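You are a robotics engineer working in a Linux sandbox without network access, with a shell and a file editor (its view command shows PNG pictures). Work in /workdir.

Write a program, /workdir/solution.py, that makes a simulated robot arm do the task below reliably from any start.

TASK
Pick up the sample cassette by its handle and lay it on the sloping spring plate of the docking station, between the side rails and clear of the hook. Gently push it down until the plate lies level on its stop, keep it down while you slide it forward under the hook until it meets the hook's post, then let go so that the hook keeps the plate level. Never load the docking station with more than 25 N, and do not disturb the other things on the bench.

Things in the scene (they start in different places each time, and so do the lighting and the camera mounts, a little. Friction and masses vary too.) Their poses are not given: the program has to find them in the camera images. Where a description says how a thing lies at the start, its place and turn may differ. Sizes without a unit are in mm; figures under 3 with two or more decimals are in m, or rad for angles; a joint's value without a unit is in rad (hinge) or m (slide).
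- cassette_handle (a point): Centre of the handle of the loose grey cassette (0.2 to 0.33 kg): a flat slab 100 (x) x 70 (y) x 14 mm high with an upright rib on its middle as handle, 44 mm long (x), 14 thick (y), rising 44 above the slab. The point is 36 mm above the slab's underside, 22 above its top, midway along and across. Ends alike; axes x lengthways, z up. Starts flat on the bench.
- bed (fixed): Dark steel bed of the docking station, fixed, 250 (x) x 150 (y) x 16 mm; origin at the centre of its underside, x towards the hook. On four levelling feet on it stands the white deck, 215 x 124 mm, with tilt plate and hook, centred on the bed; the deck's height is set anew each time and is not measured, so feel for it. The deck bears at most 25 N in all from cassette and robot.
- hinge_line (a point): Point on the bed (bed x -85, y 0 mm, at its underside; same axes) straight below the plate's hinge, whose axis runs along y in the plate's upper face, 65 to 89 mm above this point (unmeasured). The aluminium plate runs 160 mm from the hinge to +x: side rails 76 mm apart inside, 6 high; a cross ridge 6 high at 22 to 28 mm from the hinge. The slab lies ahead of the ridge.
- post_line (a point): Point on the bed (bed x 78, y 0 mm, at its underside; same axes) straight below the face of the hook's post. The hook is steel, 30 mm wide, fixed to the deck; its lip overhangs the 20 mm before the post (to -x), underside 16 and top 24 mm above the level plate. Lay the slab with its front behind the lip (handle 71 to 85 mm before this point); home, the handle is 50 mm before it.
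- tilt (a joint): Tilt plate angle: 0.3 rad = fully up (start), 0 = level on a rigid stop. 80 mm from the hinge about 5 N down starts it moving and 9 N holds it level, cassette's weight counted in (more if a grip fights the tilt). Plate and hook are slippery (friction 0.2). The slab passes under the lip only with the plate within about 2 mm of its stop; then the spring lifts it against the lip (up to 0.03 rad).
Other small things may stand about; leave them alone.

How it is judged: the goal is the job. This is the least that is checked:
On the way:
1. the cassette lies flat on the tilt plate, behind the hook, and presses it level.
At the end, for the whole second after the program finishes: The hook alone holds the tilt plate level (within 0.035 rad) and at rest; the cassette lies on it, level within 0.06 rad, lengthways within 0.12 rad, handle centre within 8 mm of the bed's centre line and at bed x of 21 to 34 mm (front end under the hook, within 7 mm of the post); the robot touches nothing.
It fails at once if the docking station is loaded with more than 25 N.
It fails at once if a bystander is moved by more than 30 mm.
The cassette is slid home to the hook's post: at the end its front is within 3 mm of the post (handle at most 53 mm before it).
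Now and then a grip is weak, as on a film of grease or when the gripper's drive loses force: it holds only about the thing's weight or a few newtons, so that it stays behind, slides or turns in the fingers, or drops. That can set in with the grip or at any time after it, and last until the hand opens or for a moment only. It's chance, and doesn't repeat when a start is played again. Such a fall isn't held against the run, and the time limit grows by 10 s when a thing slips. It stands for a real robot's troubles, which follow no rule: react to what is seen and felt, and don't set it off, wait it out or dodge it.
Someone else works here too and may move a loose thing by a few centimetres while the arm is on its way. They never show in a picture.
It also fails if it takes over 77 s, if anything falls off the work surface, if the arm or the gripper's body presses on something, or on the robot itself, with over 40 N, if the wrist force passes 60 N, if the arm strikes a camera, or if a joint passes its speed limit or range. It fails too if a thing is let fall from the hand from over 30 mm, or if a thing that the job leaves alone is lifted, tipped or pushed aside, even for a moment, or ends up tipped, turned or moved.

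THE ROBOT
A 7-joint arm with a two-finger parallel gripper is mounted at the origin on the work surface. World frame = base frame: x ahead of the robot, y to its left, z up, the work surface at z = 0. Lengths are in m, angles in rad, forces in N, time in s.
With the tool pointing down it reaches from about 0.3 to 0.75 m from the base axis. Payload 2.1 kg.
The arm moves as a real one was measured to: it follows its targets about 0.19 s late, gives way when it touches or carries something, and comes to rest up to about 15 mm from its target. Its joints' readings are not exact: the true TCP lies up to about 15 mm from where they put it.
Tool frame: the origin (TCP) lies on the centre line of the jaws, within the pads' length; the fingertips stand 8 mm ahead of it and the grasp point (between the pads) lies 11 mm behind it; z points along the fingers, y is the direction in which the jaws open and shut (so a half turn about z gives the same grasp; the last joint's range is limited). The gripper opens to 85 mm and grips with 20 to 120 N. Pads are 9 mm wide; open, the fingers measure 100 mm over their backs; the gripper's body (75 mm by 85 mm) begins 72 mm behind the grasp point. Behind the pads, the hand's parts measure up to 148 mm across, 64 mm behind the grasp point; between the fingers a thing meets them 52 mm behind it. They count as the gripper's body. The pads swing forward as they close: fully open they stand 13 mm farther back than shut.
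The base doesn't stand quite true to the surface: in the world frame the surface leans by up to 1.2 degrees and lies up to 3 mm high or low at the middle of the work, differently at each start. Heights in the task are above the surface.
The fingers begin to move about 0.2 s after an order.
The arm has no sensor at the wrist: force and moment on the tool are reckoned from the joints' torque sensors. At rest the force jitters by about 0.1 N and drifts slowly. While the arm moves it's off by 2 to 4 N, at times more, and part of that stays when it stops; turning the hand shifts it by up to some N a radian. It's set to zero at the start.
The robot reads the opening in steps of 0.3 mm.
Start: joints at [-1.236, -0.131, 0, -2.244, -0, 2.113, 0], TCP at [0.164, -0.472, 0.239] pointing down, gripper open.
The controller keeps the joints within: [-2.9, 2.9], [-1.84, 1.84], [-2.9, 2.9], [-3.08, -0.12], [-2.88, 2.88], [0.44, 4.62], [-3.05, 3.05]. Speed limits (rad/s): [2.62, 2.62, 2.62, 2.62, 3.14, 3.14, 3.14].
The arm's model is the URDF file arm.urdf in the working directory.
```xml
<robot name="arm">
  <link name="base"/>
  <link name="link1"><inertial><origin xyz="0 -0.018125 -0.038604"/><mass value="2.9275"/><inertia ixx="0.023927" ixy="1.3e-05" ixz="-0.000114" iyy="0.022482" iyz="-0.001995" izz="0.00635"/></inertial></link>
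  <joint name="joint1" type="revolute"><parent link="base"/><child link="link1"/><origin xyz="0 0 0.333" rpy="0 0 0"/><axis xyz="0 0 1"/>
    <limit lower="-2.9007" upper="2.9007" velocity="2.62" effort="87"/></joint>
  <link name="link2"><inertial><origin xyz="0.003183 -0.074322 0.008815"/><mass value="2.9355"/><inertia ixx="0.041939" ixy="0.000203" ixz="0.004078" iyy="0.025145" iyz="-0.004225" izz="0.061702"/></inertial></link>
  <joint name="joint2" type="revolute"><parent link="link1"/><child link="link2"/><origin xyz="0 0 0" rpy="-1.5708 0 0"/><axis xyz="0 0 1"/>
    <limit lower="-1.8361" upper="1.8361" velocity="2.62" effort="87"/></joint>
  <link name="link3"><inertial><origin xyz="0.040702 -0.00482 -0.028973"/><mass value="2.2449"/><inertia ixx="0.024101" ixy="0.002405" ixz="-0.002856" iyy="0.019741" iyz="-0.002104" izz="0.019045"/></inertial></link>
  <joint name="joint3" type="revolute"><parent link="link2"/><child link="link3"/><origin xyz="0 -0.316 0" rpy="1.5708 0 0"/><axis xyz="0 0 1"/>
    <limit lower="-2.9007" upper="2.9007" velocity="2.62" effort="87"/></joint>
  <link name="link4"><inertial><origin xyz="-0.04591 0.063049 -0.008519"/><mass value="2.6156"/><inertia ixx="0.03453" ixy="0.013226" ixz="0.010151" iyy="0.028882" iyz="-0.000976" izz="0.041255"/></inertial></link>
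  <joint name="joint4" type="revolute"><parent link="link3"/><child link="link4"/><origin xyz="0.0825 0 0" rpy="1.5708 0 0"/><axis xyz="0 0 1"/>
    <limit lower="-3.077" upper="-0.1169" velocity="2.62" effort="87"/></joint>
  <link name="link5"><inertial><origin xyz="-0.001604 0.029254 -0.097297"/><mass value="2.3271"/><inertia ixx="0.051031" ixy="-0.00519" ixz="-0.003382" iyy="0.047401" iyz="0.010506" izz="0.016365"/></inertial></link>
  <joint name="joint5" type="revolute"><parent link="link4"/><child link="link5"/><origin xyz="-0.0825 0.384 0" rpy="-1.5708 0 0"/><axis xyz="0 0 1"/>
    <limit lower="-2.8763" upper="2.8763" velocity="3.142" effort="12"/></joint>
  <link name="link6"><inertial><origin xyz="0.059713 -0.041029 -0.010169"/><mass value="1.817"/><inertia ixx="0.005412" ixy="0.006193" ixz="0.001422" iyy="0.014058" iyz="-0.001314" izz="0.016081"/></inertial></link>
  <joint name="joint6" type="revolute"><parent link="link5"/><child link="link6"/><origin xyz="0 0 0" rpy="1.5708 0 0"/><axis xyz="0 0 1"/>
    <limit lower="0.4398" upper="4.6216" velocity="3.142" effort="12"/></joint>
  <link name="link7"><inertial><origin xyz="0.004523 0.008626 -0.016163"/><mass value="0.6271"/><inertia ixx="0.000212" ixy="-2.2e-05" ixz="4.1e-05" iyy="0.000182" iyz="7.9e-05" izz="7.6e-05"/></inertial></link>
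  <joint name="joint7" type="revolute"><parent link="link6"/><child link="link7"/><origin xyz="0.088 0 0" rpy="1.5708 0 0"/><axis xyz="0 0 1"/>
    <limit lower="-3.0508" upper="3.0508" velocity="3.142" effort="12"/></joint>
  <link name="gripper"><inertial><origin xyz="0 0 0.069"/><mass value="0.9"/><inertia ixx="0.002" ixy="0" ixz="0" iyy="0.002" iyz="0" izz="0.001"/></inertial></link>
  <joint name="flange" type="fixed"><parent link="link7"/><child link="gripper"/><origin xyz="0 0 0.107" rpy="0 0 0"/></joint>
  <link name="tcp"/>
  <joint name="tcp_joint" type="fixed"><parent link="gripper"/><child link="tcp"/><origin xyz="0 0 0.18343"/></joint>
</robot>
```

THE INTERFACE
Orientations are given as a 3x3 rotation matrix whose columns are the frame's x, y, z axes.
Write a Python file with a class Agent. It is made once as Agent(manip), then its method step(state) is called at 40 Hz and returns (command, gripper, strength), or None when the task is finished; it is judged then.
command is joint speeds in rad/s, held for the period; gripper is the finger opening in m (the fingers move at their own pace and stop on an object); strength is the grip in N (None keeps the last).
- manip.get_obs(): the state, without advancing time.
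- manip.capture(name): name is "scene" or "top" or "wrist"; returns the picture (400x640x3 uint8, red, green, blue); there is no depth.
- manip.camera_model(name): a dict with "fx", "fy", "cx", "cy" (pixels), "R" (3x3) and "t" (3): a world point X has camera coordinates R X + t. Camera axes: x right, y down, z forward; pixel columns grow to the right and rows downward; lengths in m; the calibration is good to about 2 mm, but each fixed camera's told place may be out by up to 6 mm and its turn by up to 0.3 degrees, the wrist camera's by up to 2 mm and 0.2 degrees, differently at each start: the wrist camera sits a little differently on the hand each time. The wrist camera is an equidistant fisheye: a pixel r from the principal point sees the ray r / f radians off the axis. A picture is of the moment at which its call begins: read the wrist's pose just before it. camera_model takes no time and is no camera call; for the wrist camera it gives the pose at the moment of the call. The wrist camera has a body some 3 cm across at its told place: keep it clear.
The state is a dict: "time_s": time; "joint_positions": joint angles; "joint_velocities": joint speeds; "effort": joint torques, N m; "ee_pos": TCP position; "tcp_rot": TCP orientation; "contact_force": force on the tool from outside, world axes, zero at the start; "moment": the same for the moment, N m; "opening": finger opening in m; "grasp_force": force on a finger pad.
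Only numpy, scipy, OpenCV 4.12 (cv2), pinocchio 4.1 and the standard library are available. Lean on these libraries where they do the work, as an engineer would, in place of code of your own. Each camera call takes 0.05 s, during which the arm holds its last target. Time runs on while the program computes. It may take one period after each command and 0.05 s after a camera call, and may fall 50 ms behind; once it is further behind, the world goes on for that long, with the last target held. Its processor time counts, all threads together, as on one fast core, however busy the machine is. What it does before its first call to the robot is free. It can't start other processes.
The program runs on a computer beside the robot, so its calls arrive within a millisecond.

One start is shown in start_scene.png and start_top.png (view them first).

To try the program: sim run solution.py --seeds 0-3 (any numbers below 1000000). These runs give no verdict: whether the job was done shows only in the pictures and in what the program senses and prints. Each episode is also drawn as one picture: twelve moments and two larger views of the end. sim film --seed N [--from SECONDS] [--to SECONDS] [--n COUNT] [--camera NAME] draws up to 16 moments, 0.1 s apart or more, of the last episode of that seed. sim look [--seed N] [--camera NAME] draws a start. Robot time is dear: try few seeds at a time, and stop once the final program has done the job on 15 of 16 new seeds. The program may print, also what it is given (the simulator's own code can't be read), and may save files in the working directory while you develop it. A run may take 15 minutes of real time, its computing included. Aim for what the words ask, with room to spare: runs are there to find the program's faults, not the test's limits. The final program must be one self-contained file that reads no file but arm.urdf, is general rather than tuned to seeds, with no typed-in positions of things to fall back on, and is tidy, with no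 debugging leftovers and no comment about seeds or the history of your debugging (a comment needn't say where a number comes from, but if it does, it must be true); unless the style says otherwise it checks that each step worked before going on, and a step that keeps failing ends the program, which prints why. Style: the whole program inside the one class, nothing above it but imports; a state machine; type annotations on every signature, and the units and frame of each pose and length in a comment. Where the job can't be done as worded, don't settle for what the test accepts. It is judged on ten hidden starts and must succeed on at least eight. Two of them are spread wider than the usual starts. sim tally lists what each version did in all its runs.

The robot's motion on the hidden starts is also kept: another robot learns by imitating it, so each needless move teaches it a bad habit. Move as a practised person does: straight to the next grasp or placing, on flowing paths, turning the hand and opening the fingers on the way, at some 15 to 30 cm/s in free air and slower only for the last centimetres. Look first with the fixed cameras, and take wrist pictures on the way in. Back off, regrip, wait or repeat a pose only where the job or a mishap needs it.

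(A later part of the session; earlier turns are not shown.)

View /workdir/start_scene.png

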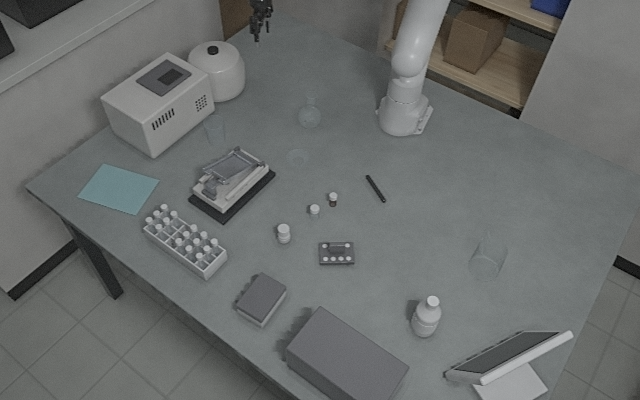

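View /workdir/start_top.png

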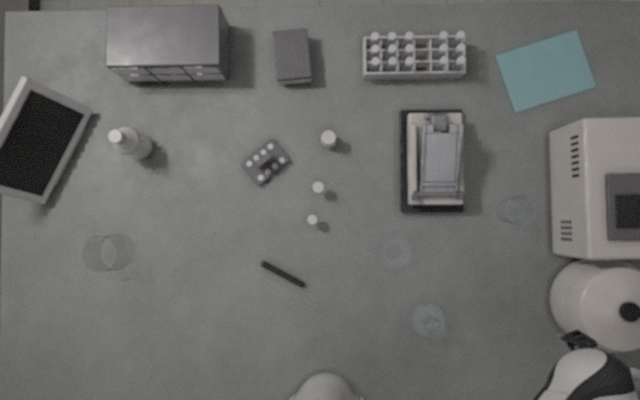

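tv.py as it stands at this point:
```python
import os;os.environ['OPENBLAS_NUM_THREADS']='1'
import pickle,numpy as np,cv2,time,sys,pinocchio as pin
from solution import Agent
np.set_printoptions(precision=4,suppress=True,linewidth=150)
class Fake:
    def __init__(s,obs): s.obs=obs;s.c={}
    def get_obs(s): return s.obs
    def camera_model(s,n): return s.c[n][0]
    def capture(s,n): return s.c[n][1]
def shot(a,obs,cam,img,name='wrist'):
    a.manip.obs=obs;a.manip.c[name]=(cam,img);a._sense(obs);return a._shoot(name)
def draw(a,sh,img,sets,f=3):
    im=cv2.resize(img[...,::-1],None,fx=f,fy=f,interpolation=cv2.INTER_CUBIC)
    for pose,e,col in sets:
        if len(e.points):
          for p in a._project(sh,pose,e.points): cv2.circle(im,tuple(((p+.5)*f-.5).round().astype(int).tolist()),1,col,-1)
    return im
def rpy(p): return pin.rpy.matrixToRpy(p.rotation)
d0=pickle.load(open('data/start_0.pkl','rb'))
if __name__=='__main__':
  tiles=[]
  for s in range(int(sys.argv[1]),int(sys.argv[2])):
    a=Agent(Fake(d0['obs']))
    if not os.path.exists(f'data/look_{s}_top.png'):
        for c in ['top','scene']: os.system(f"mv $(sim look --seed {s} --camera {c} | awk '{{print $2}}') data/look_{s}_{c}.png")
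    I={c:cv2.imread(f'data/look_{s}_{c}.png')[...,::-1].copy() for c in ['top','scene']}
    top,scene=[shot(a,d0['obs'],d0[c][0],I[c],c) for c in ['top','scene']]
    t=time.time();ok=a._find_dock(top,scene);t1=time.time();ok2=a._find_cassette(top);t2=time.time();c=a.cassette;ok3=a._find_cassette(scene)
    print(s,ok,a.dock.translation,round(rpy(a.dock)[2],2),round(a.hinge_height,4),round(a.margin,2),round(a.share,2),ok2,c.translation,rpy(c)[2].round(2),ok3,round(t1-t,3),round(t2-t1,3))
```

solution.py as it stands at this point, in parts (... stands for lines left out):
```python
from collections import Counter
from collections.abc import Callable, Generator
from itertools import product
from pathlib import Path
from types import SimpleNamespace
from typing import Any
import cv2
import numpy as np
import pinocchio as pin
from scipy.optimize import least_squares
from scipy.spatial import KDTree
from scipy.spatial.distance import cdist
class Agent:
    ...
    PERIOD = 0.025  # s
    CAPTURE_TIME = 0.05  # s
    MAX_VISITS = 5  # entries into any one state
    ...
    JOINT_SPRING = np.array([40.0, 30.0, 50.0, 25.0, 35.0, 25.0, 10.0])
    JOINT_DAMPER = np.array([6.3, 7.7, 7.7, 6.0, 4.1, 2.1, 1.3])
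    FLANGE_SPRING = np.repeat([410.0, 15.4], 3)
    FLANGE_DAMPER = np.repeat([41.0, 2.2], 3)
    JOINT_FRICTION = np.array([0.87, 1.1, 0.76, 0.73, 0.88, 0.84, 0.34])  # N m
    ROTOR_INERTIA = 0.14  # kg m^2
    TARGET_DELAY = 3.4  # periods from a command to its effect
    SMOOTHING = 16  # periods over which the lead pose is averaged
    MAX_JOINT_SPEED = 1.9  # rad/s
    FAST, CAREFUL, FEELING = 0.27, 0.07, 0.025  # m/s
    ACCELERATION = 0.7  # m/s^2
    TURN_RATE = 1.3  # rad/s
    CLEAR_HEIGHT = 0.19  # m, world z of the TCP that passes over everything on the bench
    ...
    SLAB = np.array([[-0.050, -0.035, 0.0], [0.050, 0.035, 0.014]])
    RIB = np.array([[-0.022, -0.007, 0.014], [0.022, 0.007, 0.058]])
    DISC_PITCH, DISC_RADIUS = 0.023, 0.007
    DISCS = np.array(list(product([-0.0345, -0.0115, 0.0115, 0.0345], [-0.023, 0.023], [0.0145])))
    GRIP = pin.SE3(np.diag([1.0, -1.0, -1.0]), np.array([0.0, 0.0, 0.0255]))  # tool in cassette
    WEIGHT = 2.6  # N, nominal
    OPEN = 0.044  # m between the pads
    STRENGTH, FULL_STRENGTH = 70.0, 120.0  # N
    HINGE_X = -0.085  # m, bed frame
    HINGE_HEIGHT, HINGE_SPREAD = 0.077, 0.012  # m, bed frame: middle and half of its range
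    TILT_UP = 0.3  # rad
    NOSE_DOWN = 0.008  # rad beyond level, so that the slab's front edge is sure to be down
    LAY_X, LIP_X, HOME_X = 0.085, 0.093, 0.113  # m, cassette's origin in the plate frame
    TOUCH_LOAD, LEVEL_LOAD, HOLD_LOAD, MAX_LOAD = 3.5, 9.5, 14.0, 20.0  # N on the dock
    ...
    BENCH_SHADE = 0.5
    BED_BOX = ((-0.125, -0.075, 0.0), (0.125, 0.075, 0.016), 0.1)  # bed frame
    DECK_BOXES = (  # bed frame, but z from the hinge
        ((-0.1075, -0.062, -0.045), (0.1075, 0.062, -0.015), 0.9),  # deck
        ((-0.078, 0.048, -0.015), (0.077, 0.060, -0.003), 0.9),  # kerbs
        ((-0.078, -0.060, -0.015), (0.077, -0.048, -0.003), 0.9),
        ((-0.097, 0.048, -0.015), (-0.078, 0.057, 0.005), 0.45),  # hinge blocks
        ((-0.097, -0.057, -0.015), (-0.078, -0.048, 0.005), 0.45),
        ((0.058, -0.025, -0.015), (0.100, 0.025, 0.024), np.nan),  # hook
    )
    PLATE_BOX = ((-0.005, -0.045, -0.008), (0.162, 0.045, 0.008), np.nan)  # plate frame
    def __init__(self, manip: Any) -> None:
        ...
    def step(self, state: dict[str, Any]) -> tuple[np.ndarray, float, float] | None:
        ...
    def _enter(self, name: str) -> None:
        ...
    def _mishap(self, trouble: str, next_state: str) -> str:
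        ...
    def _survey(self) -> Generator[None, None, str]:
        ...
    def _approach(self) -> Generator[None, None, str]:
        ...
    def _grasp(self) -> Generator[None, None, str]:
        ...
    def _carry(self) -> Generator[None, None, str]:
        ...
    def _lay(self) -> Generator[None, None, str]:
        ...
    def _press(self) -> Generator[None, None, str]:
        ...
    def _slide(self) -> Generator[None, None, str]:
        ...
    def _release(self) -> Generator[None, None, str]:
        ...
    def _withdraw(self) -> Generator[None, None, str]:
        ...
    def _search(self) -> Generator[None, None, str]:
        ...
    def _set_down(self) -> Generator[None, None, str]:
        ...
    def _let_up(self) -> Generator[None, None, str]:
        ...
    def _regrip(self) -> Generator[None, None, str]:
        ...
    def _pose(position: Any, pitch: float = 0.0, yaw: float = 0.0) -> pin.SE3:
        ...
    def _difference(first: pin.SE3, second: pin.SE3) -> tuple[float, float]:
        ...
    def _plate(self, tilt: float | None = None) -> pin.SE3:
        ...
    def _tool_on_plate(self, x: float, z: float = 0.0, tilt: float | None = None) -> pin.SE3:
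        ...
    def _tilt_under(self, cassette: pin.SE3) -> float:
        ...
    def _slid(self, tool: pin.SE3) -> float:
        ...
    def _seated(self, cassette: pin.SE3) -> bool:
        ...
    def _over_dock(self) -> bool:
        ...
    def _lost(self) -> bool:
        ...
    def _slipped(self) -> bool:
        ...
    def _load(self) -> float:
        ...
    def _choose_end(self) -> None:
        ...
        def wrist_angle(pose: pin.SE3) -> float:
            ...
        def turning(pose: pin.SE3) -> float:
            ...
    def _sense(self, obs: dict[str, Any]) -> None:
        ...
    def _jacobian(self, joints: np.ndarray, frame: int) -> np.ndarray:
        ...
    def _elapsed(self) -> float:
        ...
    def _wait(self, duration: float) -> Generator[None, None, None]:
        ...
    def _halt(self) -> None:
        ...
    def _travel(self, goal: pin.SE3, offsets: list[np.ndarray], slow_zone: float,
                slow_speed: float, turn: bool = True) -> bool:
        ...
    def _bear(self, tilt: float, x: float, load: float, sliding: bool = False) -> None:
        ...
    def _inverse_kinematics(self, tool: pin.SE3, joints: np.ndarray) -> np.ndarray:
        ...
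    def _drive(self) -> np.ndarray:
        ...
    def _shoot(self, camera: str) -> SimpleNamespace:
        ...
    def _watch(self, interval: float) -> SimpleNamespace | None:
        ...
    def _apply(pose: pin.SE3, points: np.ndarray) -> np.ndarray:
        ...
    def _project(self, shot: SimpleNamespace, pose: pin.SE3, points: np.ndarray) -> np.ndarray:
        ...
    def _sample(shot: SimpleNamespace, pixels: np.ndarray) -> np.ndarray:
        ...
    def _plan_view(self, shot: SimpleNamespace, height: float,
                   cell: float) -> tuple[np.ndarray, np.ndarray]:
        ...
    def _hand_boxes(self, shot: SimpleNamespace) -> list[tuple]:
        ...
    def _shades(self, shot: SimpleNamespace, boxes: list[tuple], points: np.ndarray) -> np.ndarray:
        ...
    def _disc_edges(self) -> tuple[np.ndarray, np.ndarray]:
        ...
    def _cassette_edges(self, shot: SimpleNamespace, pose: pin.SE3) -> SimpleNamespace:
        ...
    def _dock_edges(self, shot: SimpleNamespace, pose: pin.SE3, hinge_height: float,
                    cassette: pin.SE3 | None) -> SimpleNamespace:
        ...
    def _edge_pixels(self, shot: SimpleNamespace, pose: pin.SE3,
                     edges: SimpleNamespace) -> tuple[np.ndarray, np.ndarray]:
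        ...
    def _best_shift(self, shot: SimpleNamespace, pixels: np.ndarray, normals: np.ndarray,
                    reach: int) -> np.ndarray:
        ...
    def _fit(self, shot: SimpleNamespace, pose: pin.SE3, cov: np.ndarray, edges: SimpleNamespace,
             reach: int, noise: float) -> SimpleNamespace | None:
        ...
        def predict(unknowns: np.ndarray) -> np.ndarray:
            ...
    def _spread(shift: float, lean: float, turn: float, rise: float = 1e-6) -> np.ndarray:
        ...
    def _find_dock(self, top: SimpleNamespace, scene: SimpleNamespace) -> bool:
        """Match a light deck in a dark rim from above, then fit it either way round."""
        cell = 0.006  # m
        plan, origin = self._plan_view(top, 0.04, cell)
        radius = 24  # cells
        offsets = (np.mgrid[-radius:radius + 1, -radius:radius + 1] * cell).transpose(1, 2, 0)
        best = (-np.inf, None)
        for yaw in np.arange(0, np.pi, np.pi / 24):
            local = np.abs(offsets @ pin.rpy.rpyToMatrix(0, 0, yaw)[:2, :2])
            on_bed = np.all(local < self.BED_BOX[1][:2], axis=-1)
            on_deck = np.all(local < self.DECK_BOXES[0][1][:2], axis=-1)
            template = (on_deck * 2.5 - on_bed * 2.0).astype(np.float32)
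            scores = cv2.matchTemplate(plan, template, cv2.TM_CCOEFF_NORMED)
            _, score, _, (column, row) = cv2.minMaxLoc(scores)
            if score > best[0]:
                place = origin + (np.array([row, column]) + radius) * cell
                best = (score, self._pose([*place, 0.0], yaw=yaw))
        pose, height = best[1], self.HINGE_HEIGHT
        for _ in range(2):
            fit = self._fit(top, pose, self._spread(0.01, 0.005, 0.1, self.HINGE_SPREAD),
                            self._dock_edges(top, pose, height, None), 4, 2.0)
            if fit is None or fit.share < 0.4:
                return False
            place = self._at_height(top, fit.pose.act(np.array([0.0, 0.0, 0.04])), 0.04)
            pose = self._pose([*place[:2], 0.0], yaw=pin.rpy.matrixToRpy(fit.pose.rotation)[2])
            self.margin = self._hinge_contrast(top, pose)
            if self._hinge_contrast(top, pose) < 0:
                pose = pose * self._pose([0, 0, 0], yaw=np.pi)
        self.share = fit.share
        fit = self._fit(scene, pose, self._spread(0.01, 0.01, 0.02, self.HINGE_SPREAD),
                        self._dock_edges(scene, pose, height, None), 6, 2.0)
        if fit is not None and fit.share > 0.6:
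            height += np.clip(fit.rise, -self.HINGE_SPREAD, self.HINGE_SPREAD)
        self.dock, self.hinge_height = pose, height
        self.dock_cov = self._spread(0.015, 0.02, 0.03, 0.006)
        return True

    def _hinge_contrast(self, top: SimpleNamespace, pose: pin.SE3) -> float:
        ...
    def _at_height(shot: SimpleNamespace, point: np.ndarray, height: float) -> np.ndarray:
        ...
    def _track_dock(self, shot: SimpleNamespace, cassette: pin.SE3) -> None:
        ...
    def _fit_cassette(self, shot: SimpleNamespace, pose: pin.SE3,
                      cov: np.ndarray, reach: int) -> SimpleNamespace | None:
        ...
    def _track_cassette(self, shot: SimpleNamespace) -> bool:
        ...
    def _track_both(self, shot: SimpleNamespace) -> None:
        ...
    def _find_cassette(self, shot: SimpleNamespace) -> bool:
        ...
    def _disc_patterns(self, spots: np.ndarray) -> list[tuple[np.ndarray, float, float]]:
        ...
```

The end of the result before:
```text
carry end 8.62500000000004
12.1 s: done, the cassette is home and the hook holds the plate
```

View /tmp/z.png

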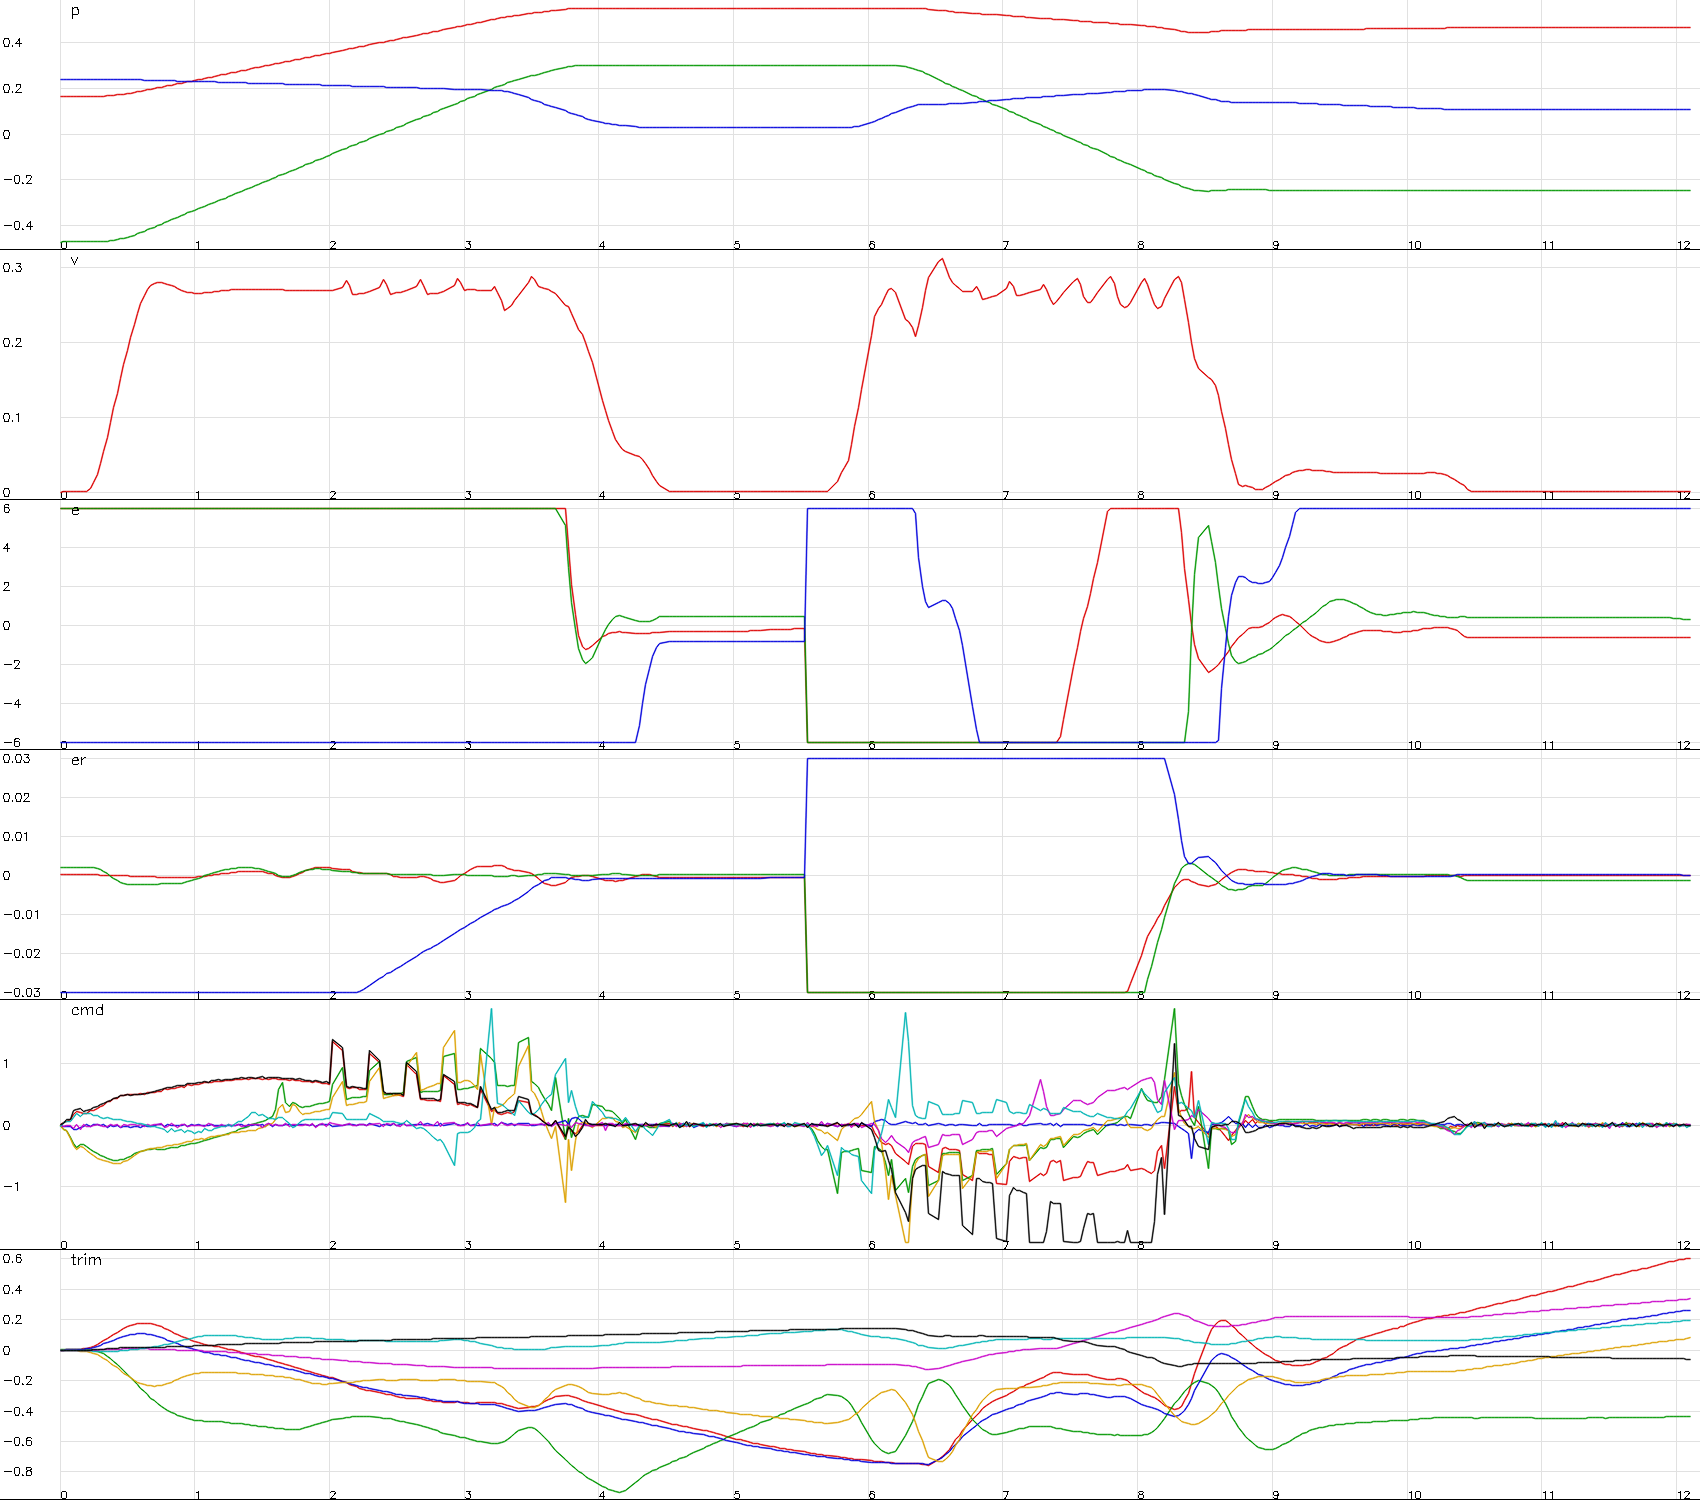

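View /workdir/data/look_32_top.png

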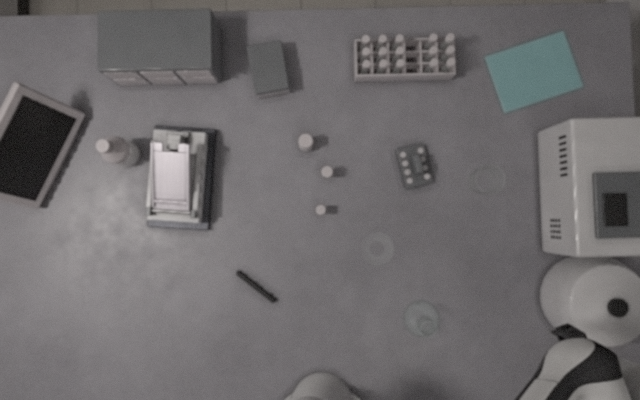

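```bash
cd /workdir; python3 - <<'E'
s=open('solution.py').read()
s=s.replace("""        pose, height = best[1], self.HINGE_HEIGHT
""","""        pose, height = best[1], self.HINGE_HEIGHT
        self.best=best;self.margin=self.share=0
""")
s=s.replace("fit.share < 0.4:","fit.share < 0.0:")
open('solution.py','w').write(s)
s=open('tv.py').read()
s=s.replace("round(a.margin,2),","round(a.best[0],2),(a.best[1].translation-a.dock.translation)[:2],round(a.margin,2),")
open('tv.py','w').write(s)
E
python3 tv.py 0 100 | cut -c1-170
```

```text
0 True [ 0.4723 -0.246   0.    ] -0.25 0.0679 0.69 [0.0017 0.004 ] 1.16 0.88 True [0.5457 0.3205 0.    ] -1.32 True 0.03 0.013
1 True [0.4494 0.2461 0.    ] 0.23 0.0792 0.51 [ 0.0006 -0.0021] 1.07 0.62 True [ 0.5676 -0.0959  0.    ] 0.96 True 0.026 0.012
2 True [ 0.5237 -0.2716  0.    ] -0.23 0.071 0.64 [-0.0017 -0.0004] 0.95 0.83 True [0.5614 0.1381 0.    ] 0.04 True 0.026 0.012
3 True [0.5095 0.1482 0.    ] 0.02 0.077 0.52 [ 0.0005 -0.0002] 0.85 0.69 True [ 0.6383 -0.3355  0.    ] -1.41 True 0.025 0.011
4 True [ 0.5584 -0.1507  0.    ] -0.23 0.0796 0.64 [-0.0004 -0.0013] 0.93 0.85 True [0.4832 0.265  0.    ] -0.85 False 0.026 0.011
5 True [0.4001 0.2818 0.    ] -0.1 0.073 0.43 [ 0.0019 -0.0018] 0.84 0.8 True [ 0.5996 -0.1633  0.    ] 1.04 True 0.025 0.011
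6 True [ 0.5623 -0.2025  0.    ] -0.08 0.087 0.58 [0.0017 0.0025] 0.79 0.83 True [0.5795 0.198  0.    ] -0.19 True 0.025 0.012
7 True [0.6229 0.1555 0.    ] -0.17 0.077 0.55 [ 0.0011 -0.0015] 0.83 0.79 True [ 0.4752 -0.1727  0.    ] 0.31 True 0.025 0.011
8 True [ 0.5571 -0.1313  0.    ] 0.11 0.0795 0.65 [0.0009 0.0033] 1.1 0.86 True [0.5685 0.1297 0.    ] -0.56 True 0.026 0.011
9 True [0.5537 0.2155 0.    ] 0.15 0.0719 0.57 [-0.0017 -0.0015] 1.04 0.75 True [ 0.593  -0.2053  0.    ] 0.43 True 0.025 0.012
10 True [ 0.6478 -0.1     0.    ] -0.21 0.077 0.69 [-0.0058  0.002 ] 1.13 0.94 True [0.5595 0.1772 0.    ] -0.45 True 0.025 0.012
11 True [ 0.5284 -0.1649  0.    ] -0.24 0.08 0.66 [-0.0004  0.0009] 0.87 0.85 True [0.397  0.1165 0.    ] -0.48 True 0.026 0.011
12 True [0.5429 0.1823 0.    ] -0.18 0.0804 0.62 [-0.0029 -0.0043] 1.02 0.84 True [ 0.6022 -0.1293  0.    ] 0.99 True 0.026 0.011
13 True [0.4848 0.157  0.    ] -0.11 0.0869 0.41 [ 0.0012 -0.003 ] 0.77 0.77 True [ 0.7008 -0.0635  0.    ] -1.08 True 0.025 0.011
14 True [0.5616 0.0845 0.    ] 0.15 0.0712 0.64 [-0.0036 -0.0025] 0.97 0.86 True [ 0.5563 -0.1624  0.    ] 1.38 True 0.026 0.011
15 True [ 0.6024 -0.2239  0.    ] -0.25 0.0875 0.43 [ 0.0036 -0.0001] 0.87 0.44 True [0.4525 0.202  0.    ] -0.48 True 0.026 0.012
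16 True [0.4332 0.1983 0.    ] -0.07 0.077 0.59 [-0.0012 -0.0023] 0.85 0.71 True [ 0.6122 -0.185   0.    ] 0.98 True 0.026 0.012
17 True [ 0.611  -0.1934  0.    ] -0.09 0.0825 0.64 [ 0.001  -0.0006] 1.38 0.94 True [0.4548 0.1192 0.    ] 0.8 True 0.025 0.01
18 True [0.5694 0.1332 0.    ] -0.24 0.077 0.63 [0.0006 0.0028] 1.04 0.79 True [ 0.507 -0.256  0.   ] 0.2 True 0.025 0.012
19 True [0.4406 0.2616 0.    ] -0.23 0.0787 0.62 [-0.0026  0.0004] 0.91 0.89 True [ 0.46   -0.2515  0.    ] -1.29 True 0.024 0.011
20 True [0.5103 0.1799 0.    ] 0.01 0.0762 0.77 [-0.0003 -0.0019] 1.31 0.74 True [ 0.6783 -0.2328  0.    ] 0.13 True 0.025 0.011
21 True [ 0.5243 -0.1398  0.    ] -0.19 0.0817 0.55 [-0.0023 -0.0002] 0.92 0.74 True [0.5637 0.2167 0.    ] -1.57 True 0.025 0.011
22 True [0.5541 0.2531 0.    ] 0.07 0.077 0.49 [-0.0021 -0.0031] 0.73 0.67 True [ 0.5925 -0.2233  0.    ] 1.11 True 0.024 0.011
23 True [ 0.647  -0.0726  0.    ] -0.22 0.0775 0.57 [ 0.001  -0.0014] 0.62 0.69 True [0.6365 0.2082 0.    ] -0.13 True 0.024 0.011
24 True [0.5043 0.1285 0.    ] -0.03 0.077 0.55 [-0.0003  0.0015] 0.7 0.85 True [ 0.4795 -0.1245  0.    ] -1.46 True 0.025 0.011
25 True [ 0.5142 -0.2189  0.    ] -0.05 0.0882 0.42 [0.0018 0.0009] 0.49 0.64 True [0.4702 0.054  0.    ] -0.32 True 0.026 0.011
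26 True [ 0.626  -0.1818  0.    ] 0.07 0.077 0.65 [-0.002  -0.0002] 1.14 0.8 True [0.6465 0.2193 0.    ] 1.16 True 0.025 0.011
27 True [0.6444 0.136  0.    ] -0.11 0.077 0.56 [-0.0024 -0.    ] 0.72 0.83 True [ 0.702  -0.1993  0.    ] 0.88 True 0.024 0.011
28 True [ 0.6116 -0.0896  0.    ] -0.26 0.089 0.56 [ 0.0004 -0.0024] 0.66 0.85 True [0.5855 0.233  0.    ] -0.66 True 0.025 0.012
29 True [ 0.5408 -0.227   0.    ] -0.1 0.077 0.6 [-0.0008  0.003 ] 1.07 0.75 True [0.436  0.0472 0.    ] 0.05 True 0.025 0.011
30 True [ 0.6129 -0.1042  0.    ] 0.07 0.0844 0.47 [-0.0009  0.0002] 0.84 0.68 True [0.6596 0.159  0.    ] -0.86 True 0.025 0.011
31 True [0.4433 0.235  0.    ] -0.04 0.089 0.61 [ 0.0007 -0.003 ] 0.92 0.84 True [ 0.4782 -0.111   0.    ] 0.19 True 0.025 0.011
32 True [0.389  0.0587 0.    ] 2.49 0.077 0.31 [0.013  0.0113] 0.31 0.12 True [ 0.597  -0.2434  0.    ] 0.23 True 0.026 0.011
33 True [0.5964 0.1939 0.    ] -0.15 0.077 0.56 [-0.0024 -0.0039] 1.27 0.6 True [ 0.679  -0.2255  0.    ] 0.31 True 0.037 0.013
34 True [ 0.5407 -0.0686  0.    ] 0.05 0.0846 0.55 [-0.0007  0.0006] 0.92 0.79 True [0.467  0.0927 0.    ] -1.04 True 0.028 0.011
35 True [0.5929 0.0645 0.    ] 0.23 0.0764 0.67 [ 0.0011 -0.0005] 1.22 0.81 True [ 0.4645 -0.176   0.    ] 0.63 True 0.026 0.011
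36 True [ 0.5711 -0.1293  0.    ] -0.07 0.0778 0.52 [-0.0011  0.0013] 0.67 0.63 True [0.6082 0.2905 0.    ] 0.05 True 0.026 0.011
37 True [0.4609 0.1656 0.    ] 0.11 0.0829 0.45 [0.0011 0.0004] 1.12 0.79 True [ 0.5885 -0.2265  0.    ] -1.04 True 0.026 0.011
38 True [ 0.4794 -0.2917  0.    ] 0.04 0.071 0.48 [0.0006 0.0017] 0.73 0.82 True [0.6553 0.0181 0.    ] 0.99 True 0.027 0.012
39 True [0.6051 0.1632 0.    ] -0.1 0.0858 0.61 [ 0.0009 -0.0032] 1.0 0.79 True [ 0.4755 -0.266   0.    ] -0.62 True 0.024 0.011
40 True [0.5628 0.2227 0.    ] -0.22 0.077 0.49 [ 0.0012 -0.0027] 1.04 0.7 True [ 0.5348 -0.2412  0.    ] 0.45 True 0.025 0.011
41 True [ 0.5855 -0.1962  0.    ] 0.15 0.0874 0.49 [-0.0035  0.0022] 0.65 0.77 True [0.683  0.0822 0.    ] -0.8 True 0.027 0.014
42 True [ 0.5401 -0.2799  0.    ] 0.07 0.077 0.41 [-0.0001 -0.0041] 0.91 0.69 True [0.4497 0.351  0.    ] -0.05 True 0.029 0.015
43 True [ 0.5476 -0.2891  0.    ] 0.14 0.089 0.52 [-0.0016  0.0051] 1.07 0.91 True [0.6405 0.1592 0.    ] -0.07 True 0.027 0.013
44 True [ 0.6053 -0.1706  0.    ] 0.25 0.0772 0.69 [0.0007 0.0006] 0.92 0.82 True [0.444  0.0991 0.    ] -0.04 True 0.027 0.012
45 True [ 0.6307 -0.1342  0.    ] 0.15 0.089 0.6 [-0.0007  0.0002] 0.95 0.82 True [0.4363 0.3055 0.    ] -1.38 False 0.03 0.012
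46 True [ 0.6085 -0.2343  0.    ] 0.06 0.077 0.58 [-0.0025 -0.0017] 1.2 0.8 True [0.5882 0.253  0.    ] 0.52 True 0.027 0.012
47 True [ 0.6225 -0.2417  0.    ] -0.19 0.0854 0.53 [-0.0045 -0.0003] 0.78 0.76 True [0.486  0.2393 0.    ] 0.14 True 0.029 0.013
48 True [ 0.6045 -0.1349  0.    ] 0.06 0.077 0.61 [-0.0045  0.0009] 1.19 0.75 True [0.5383 0.2798 0.    ] -0.12 True 0.03 0.014
49 True [ 0.5393 -0.2847  0.    ] 0.07 0.077 0.5 [0.0007 0.0007] 0.97 0.76 True [0.564  0.1365 0.    ] 0.03 True 0.028 0.015
50 True [ 0.6287 -0.1663  0.    ] 0.23 0.077 0.5 [0.0013 0.0023] 1.15 0.73 True [0.4954 0.195  0.    ] -0.75 True 0.027 0.011
51 True [0.6402 0.0558 0.    ] -0.16 0.089 0.57 [-0.0042  0.0022] 1.1 0.87 True [ 0.4891 -0.3109  0.    ] -0.41 True 0.028 0.015
52 True [0.5484 0.1966 0.    ] -0.24 0.0798 0.65 [-0.0024 -0.0006] 0.87 0.68 True [ 0.5398 -0.1447  0.    ] -0.53 True 0.027 0.012
53 True [0.6029 0.2831 0.    ] 0.24 0.0701 0.56 [-0.0029 -0.0031] 0.85 0.9 True [ 0.4551 -0.0672  0.    ] 0.51 True 0.028 0.011
54 True [0.5018 0.1748 0.    ] 0.04 0.077 0.53 [-0.0038  0.0032] 0.82 0.64 True [ 0.6243 -0.2683  0.    ] 0.44 True 0.027 0.011
55 True [0.4824 0.2357 0.    ] -0.15 0.077 0.51 [-0.0024  0.0023] 1.04 0.67 True [ 0.6871 -0.0927  0.    ] 0.86 True 0.027 0.012
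56 True [ 0.5931 -0.1449  0.    ] 0.13 0.0823 0.73 [ 0.0009 -0.0011] 1.15 0.93 True [0.5428 0.204  0.    ] 0.6 True 0.027 0.012
57 True [ 0.6133 -0.1562  0.    ] -0.08 0.077 0.64 [-0.0013  0.0042] 1.1 0.87 True [0.4564 0.0877 0.    ] 1.1 True 0.028 0.012
58 True [0.5995 0.0594 0.    ] -0.17 0.077 0.66 [ 0.0005 -0.0014] 0.96 0.82 True [ 0.6112 -0.1325  0.    ] -1.12 True 0.027 0.012
59 True [0.5358 0.1391 0.    ] -0.1 0.0829 0.46 [-0.0018 -0.0031] 0.65 0.64 True [ 0.6263 -0.0951  0.    ] 0.15 True 0.028 0.012
60 True [0.5584 0.2562 0.    ] 0.22 0.0732 0.7 [-0.0004 -0.0002] 1.23 0.9 True [ 0.6887 -0.205   0.    ] 0.73 False 0.026 0.012
61 True [0.4928 0.2002 0.    ] 0.09 0.077 0.59 [-0.0008  0.0018] 0.59 0.66 True [ 0.5185 -0.2062  0.    ] 0.53 True 0.027 0.012
62 True [0.5556 0.1812 0.    ] -0.1 0.0761 0.73 [-0.0036 -0.0032] 0.97 0.79 True [ 0.4815 -0.179   0.    ] -0.82 True 0.029 0.013
63 True [0.4435 0.2416 0.    ] 0.02 0.0793 0.38 [ 0.0005 -0.0036] 0.42 0.67 True [ 0.483 -0.161  0.   ] -1.35 True 0.026 0.012
64 True [0.5587 0.2218 0.    ] -0.08 0.089 0.49 [-0.0007 -0.0018] 0.98 0.81 True [ 0.6438 -0.1583  0.    ] -0.17 True 0.028 0.012
65 True [0.5149 0.1177 0.    ] -0.17 0.077 0.61 [0.0011 0.0003] 0.83 0.74 True [ 0.4533 -0.1817  0.    ] 0.7 True 0.028 0.012
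66 True [0.5372 0.1608 0.    ] 0.05 0.0802 0.59 [-0.0032 -0.0008] 1.17 0.75 True [ 0.6437 -0.2975  0.    ] 1.03 True 0.026 0.011
67 True [0.5535 0.2805 0.    ] -0.12 0.0734 0.5 [-0.0015 -0.0005] 0.97 0.63 True [ 0.5042 -0.2947  0.    ] 1.45 True 0.027 0.013
68 True [ 0.5136 -0.1042  0.    ] 0.09 0.0876 0.54 [-0.0036  0.0002] 0.78 0.8 True [0.5375 0.082  0.    ] -0.77 True 0.029 0.012
69 True [ 0.5578 -0.0998  0.    ] 0.1 0.0853 0.51 [0.0002 0.0018] 0.73 0.81 True [0.4817 0.2292 0.    ] 0.13 True 0.026 0.012
70 True [ 0.4662 -0.2393  0.    ] 0.21 0.0797 0.46 [-0.0042 -0.0027] 0.83 0.38 True [0.628 0.167 0.   ] -1.16 True 0.03 0.012
71 True [ 0.6063 -0.197   0.    ] 0.06 0.077 0.59 [-0.0003  0.003 ] 0.97 0.9 True [0.5983 0.0753 0.    ] -0.58 True 0.026 0.012
72 True [0.5753 0.2068 0.    ] -0.22 0.0757 0.4 [ 0.0007 -0.0048] 0.67 0.67 True [ 0.5167 -0.176   0.    ] 1.54 True 0.03 0.012
73 True [0.5731 0.1018 0.    ] 0.23 0.077 0.59 [ 0.0029 -0.0018] 0.87 0.72 True [ 0.6853 -0.233   0.    ] 1.49 True 0.03 0.012
74 True [0.5341 0.1592 0.    ] 0.08 0.089 0.41 [-0.0001 -0.0052] 0.56 0.65 True [ 0.4687 -0.2745  0.    ] 0.63 True 0.027 0.012
75 True [ 0.6075 -0.1753  0.    ] 0.1 0.0868 0.55 [-0.0015 -0.0007] 0.78 0.7 True [0.4833 0.1785 0.    ] -0.75 True 0.027 0.012
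76 True [ 0.611  -0.1051  0.    ] 0.1 0.0743 0.63 [-0.005   0.0011] 1.26 0.8 True [0.4985 0.2908 0.    ] -0.57 True 0.028 0.011
77 True [0.4521 0.2336 0.    ] -0.11 0.0823 0.41 [-0.0021 -0.0016] 0.51 0.7 True [ 0.5048 -0.1406  0.    ] 0.3 True 0.029 0.013
78 True [0.5556 0.1711 0.    ] 0.17 0.077 0.42 [ 0.0024 -0.0051] 0.7 0.72 True [ 0.5847 -0.1837  0.    ] -0.18 True 0.028 0.012
79 True [0.4292 0.2264 0.    ] -0.26 0.0854 0.59 [-0.0032 -0.0004] 0.87 0.92 True [ 0.6632 -0.261   0.    ] 0.14 True 0.027 0.011
80 True [0.5925 0.2467 0.    ] 0.02 0.077 0.59 [-0.0045 -0.0027] 0.88 0.88 True [ 0.7012 -0.1667  0.    ] -0.73 True 0.025 0.011
81 True [0.5958 0.0892 0.    ] 0.07 0.077 0.65 [-0.0018 -0.0012] 0.94 0.81 True [ 0.6101 -0.1613  0.    ] 1.14 True 0.027 0.012
82 True [0.5577 0.2005 0.    ] 0.21 0.077 0.57 [0.0003 0.0015] 1.0 0.8 True [ 0.609 -0.162  0.   ] -0.8 True 0.027 0.012
83 True [ 0.5813 -0.2245  0.    ] -0.09 0.0812 0.65 [0.0007 0.0005] 0.87 0.82 True [0.4987 0.0931 0.    ] 1.16 True 0.028 0.013
84 True [ 0.6278 -0.0862  0.    ] 0.17 0.0774 0.51 [0.0022 0.0002] 1.03 0.82 True [0.5353 0.2748 0.    ] -0.64 True 0.028 0.013
85 True [0.509  0.1766 0.    ] -0.0 0.0806 0.61 [0.001  0.0014] 0.6 0.83 True [ 0.559  -0.2583  0.    ] 0.23 True 0.026 0.013
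86 True [ 0.5286 -0.1304  0.    ] -0.07 0.0766 0.63 [-0.0006  0.0024] 1.05 0.83 True [0.5108 0.1672 0.    ] 0.8 True 0.027 0.012
87 True [0.622  0.1005 0.    ] -0.01 0.0716 0.67 [-0.004  -0.0005] 1.07 0.83 True [ 0.7085 -0.102   0.    ] -1.12 True 0.028 0.014
88 True [0.5646 0.1543 0.    ] 0.08 0.0866 0.61 [-0.0006 -0.0003] 0.77 0.85 True [ 0.4983 -0.163   0.    ] 0.2 True 0.027 0.012
89 True [0.5379 0.3016 0.    ] -0.27 0.089 0.35 [-0.0039 -0.0036] 1.22 0.89 True [ 0.517 -0.089  0.   ] 1.48 True 0.027 0.013
90 True [ 0.5377 -0.1286  0.    ] -0.03 0.0886 0.6 [0.0023 0.0006] 0.53 0.8 True [0.52  0.106 0.   ] 0.05 True 0.027 0.012
91 True [ 0.6205 -0.2353  0.    ] -0.11 0.089 0.59 [-0.0025 -0.0007] 0.91 0.93 True [0.658  0.0805 0.    ] -0.72 True 0.026 0.011
92 True [0.5622 0.2069 0.    ] -0.07 0.0747 0.44 [-0.0042 -0.0049] 0.66 0.65 True [ 0.597  -0.3202  0.    ] -0.31 True 0.027 0.013
93 True [0.5817 0.0584 0.    ] -0.05 0.089 0.5 [-0.0057 -0.0004] 0.98 0.82 True [ 0.503  -0.1117  0.    ] -1.23 True 0.029 0.013
94 True [0.5117 0.2901 0.    ] -0.26 0.089 0.48 [-0.0017 -0.0041] 0.74 0.7 True [ 0.498 -0.219  0.   ] -0.98 True 0.037 0.015
95 True [0.6058 0.0958 0.    ] -0.1 0.0819 0.66 [ 0.0002 -0.0018] 1.0 0.87 True [ 0.4957 -0.1315  0.    ] -0.05 False 0.03 0.012
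96 True [ 0.5724 -0.1173  0.    ] -0.02 0.0734 0.72 [-0.0024  0.0013] 1.26 0.89 True [0.5353 0.2665 0.    ] -1.15 True 0.029 0.013
97 True [ 0.535  -0.2249  0.    ] 0.24 0.0719 0.62 [-0.001   0.0009] 1.03 0.83 True [0.4892 0.172  0.    ] -1.43 True 0.027 0.012
98 True [0.4683 0.277  0.    ] -0.14 0.0687 0.66 [-0.0003 -0.003 ] 0.77 0.95 True [ 0.6119 -0.121   0.    ] -0.04 True 0.028 0.014
99 True [0.4786 0.2649 0.    ] 0.21 0.0752 0.41 [ 0.0014 -0.0029] 0.71 0.64 True [ 0.5855 -0.128   0.    ] 1.21 True 0.028 0.012
```

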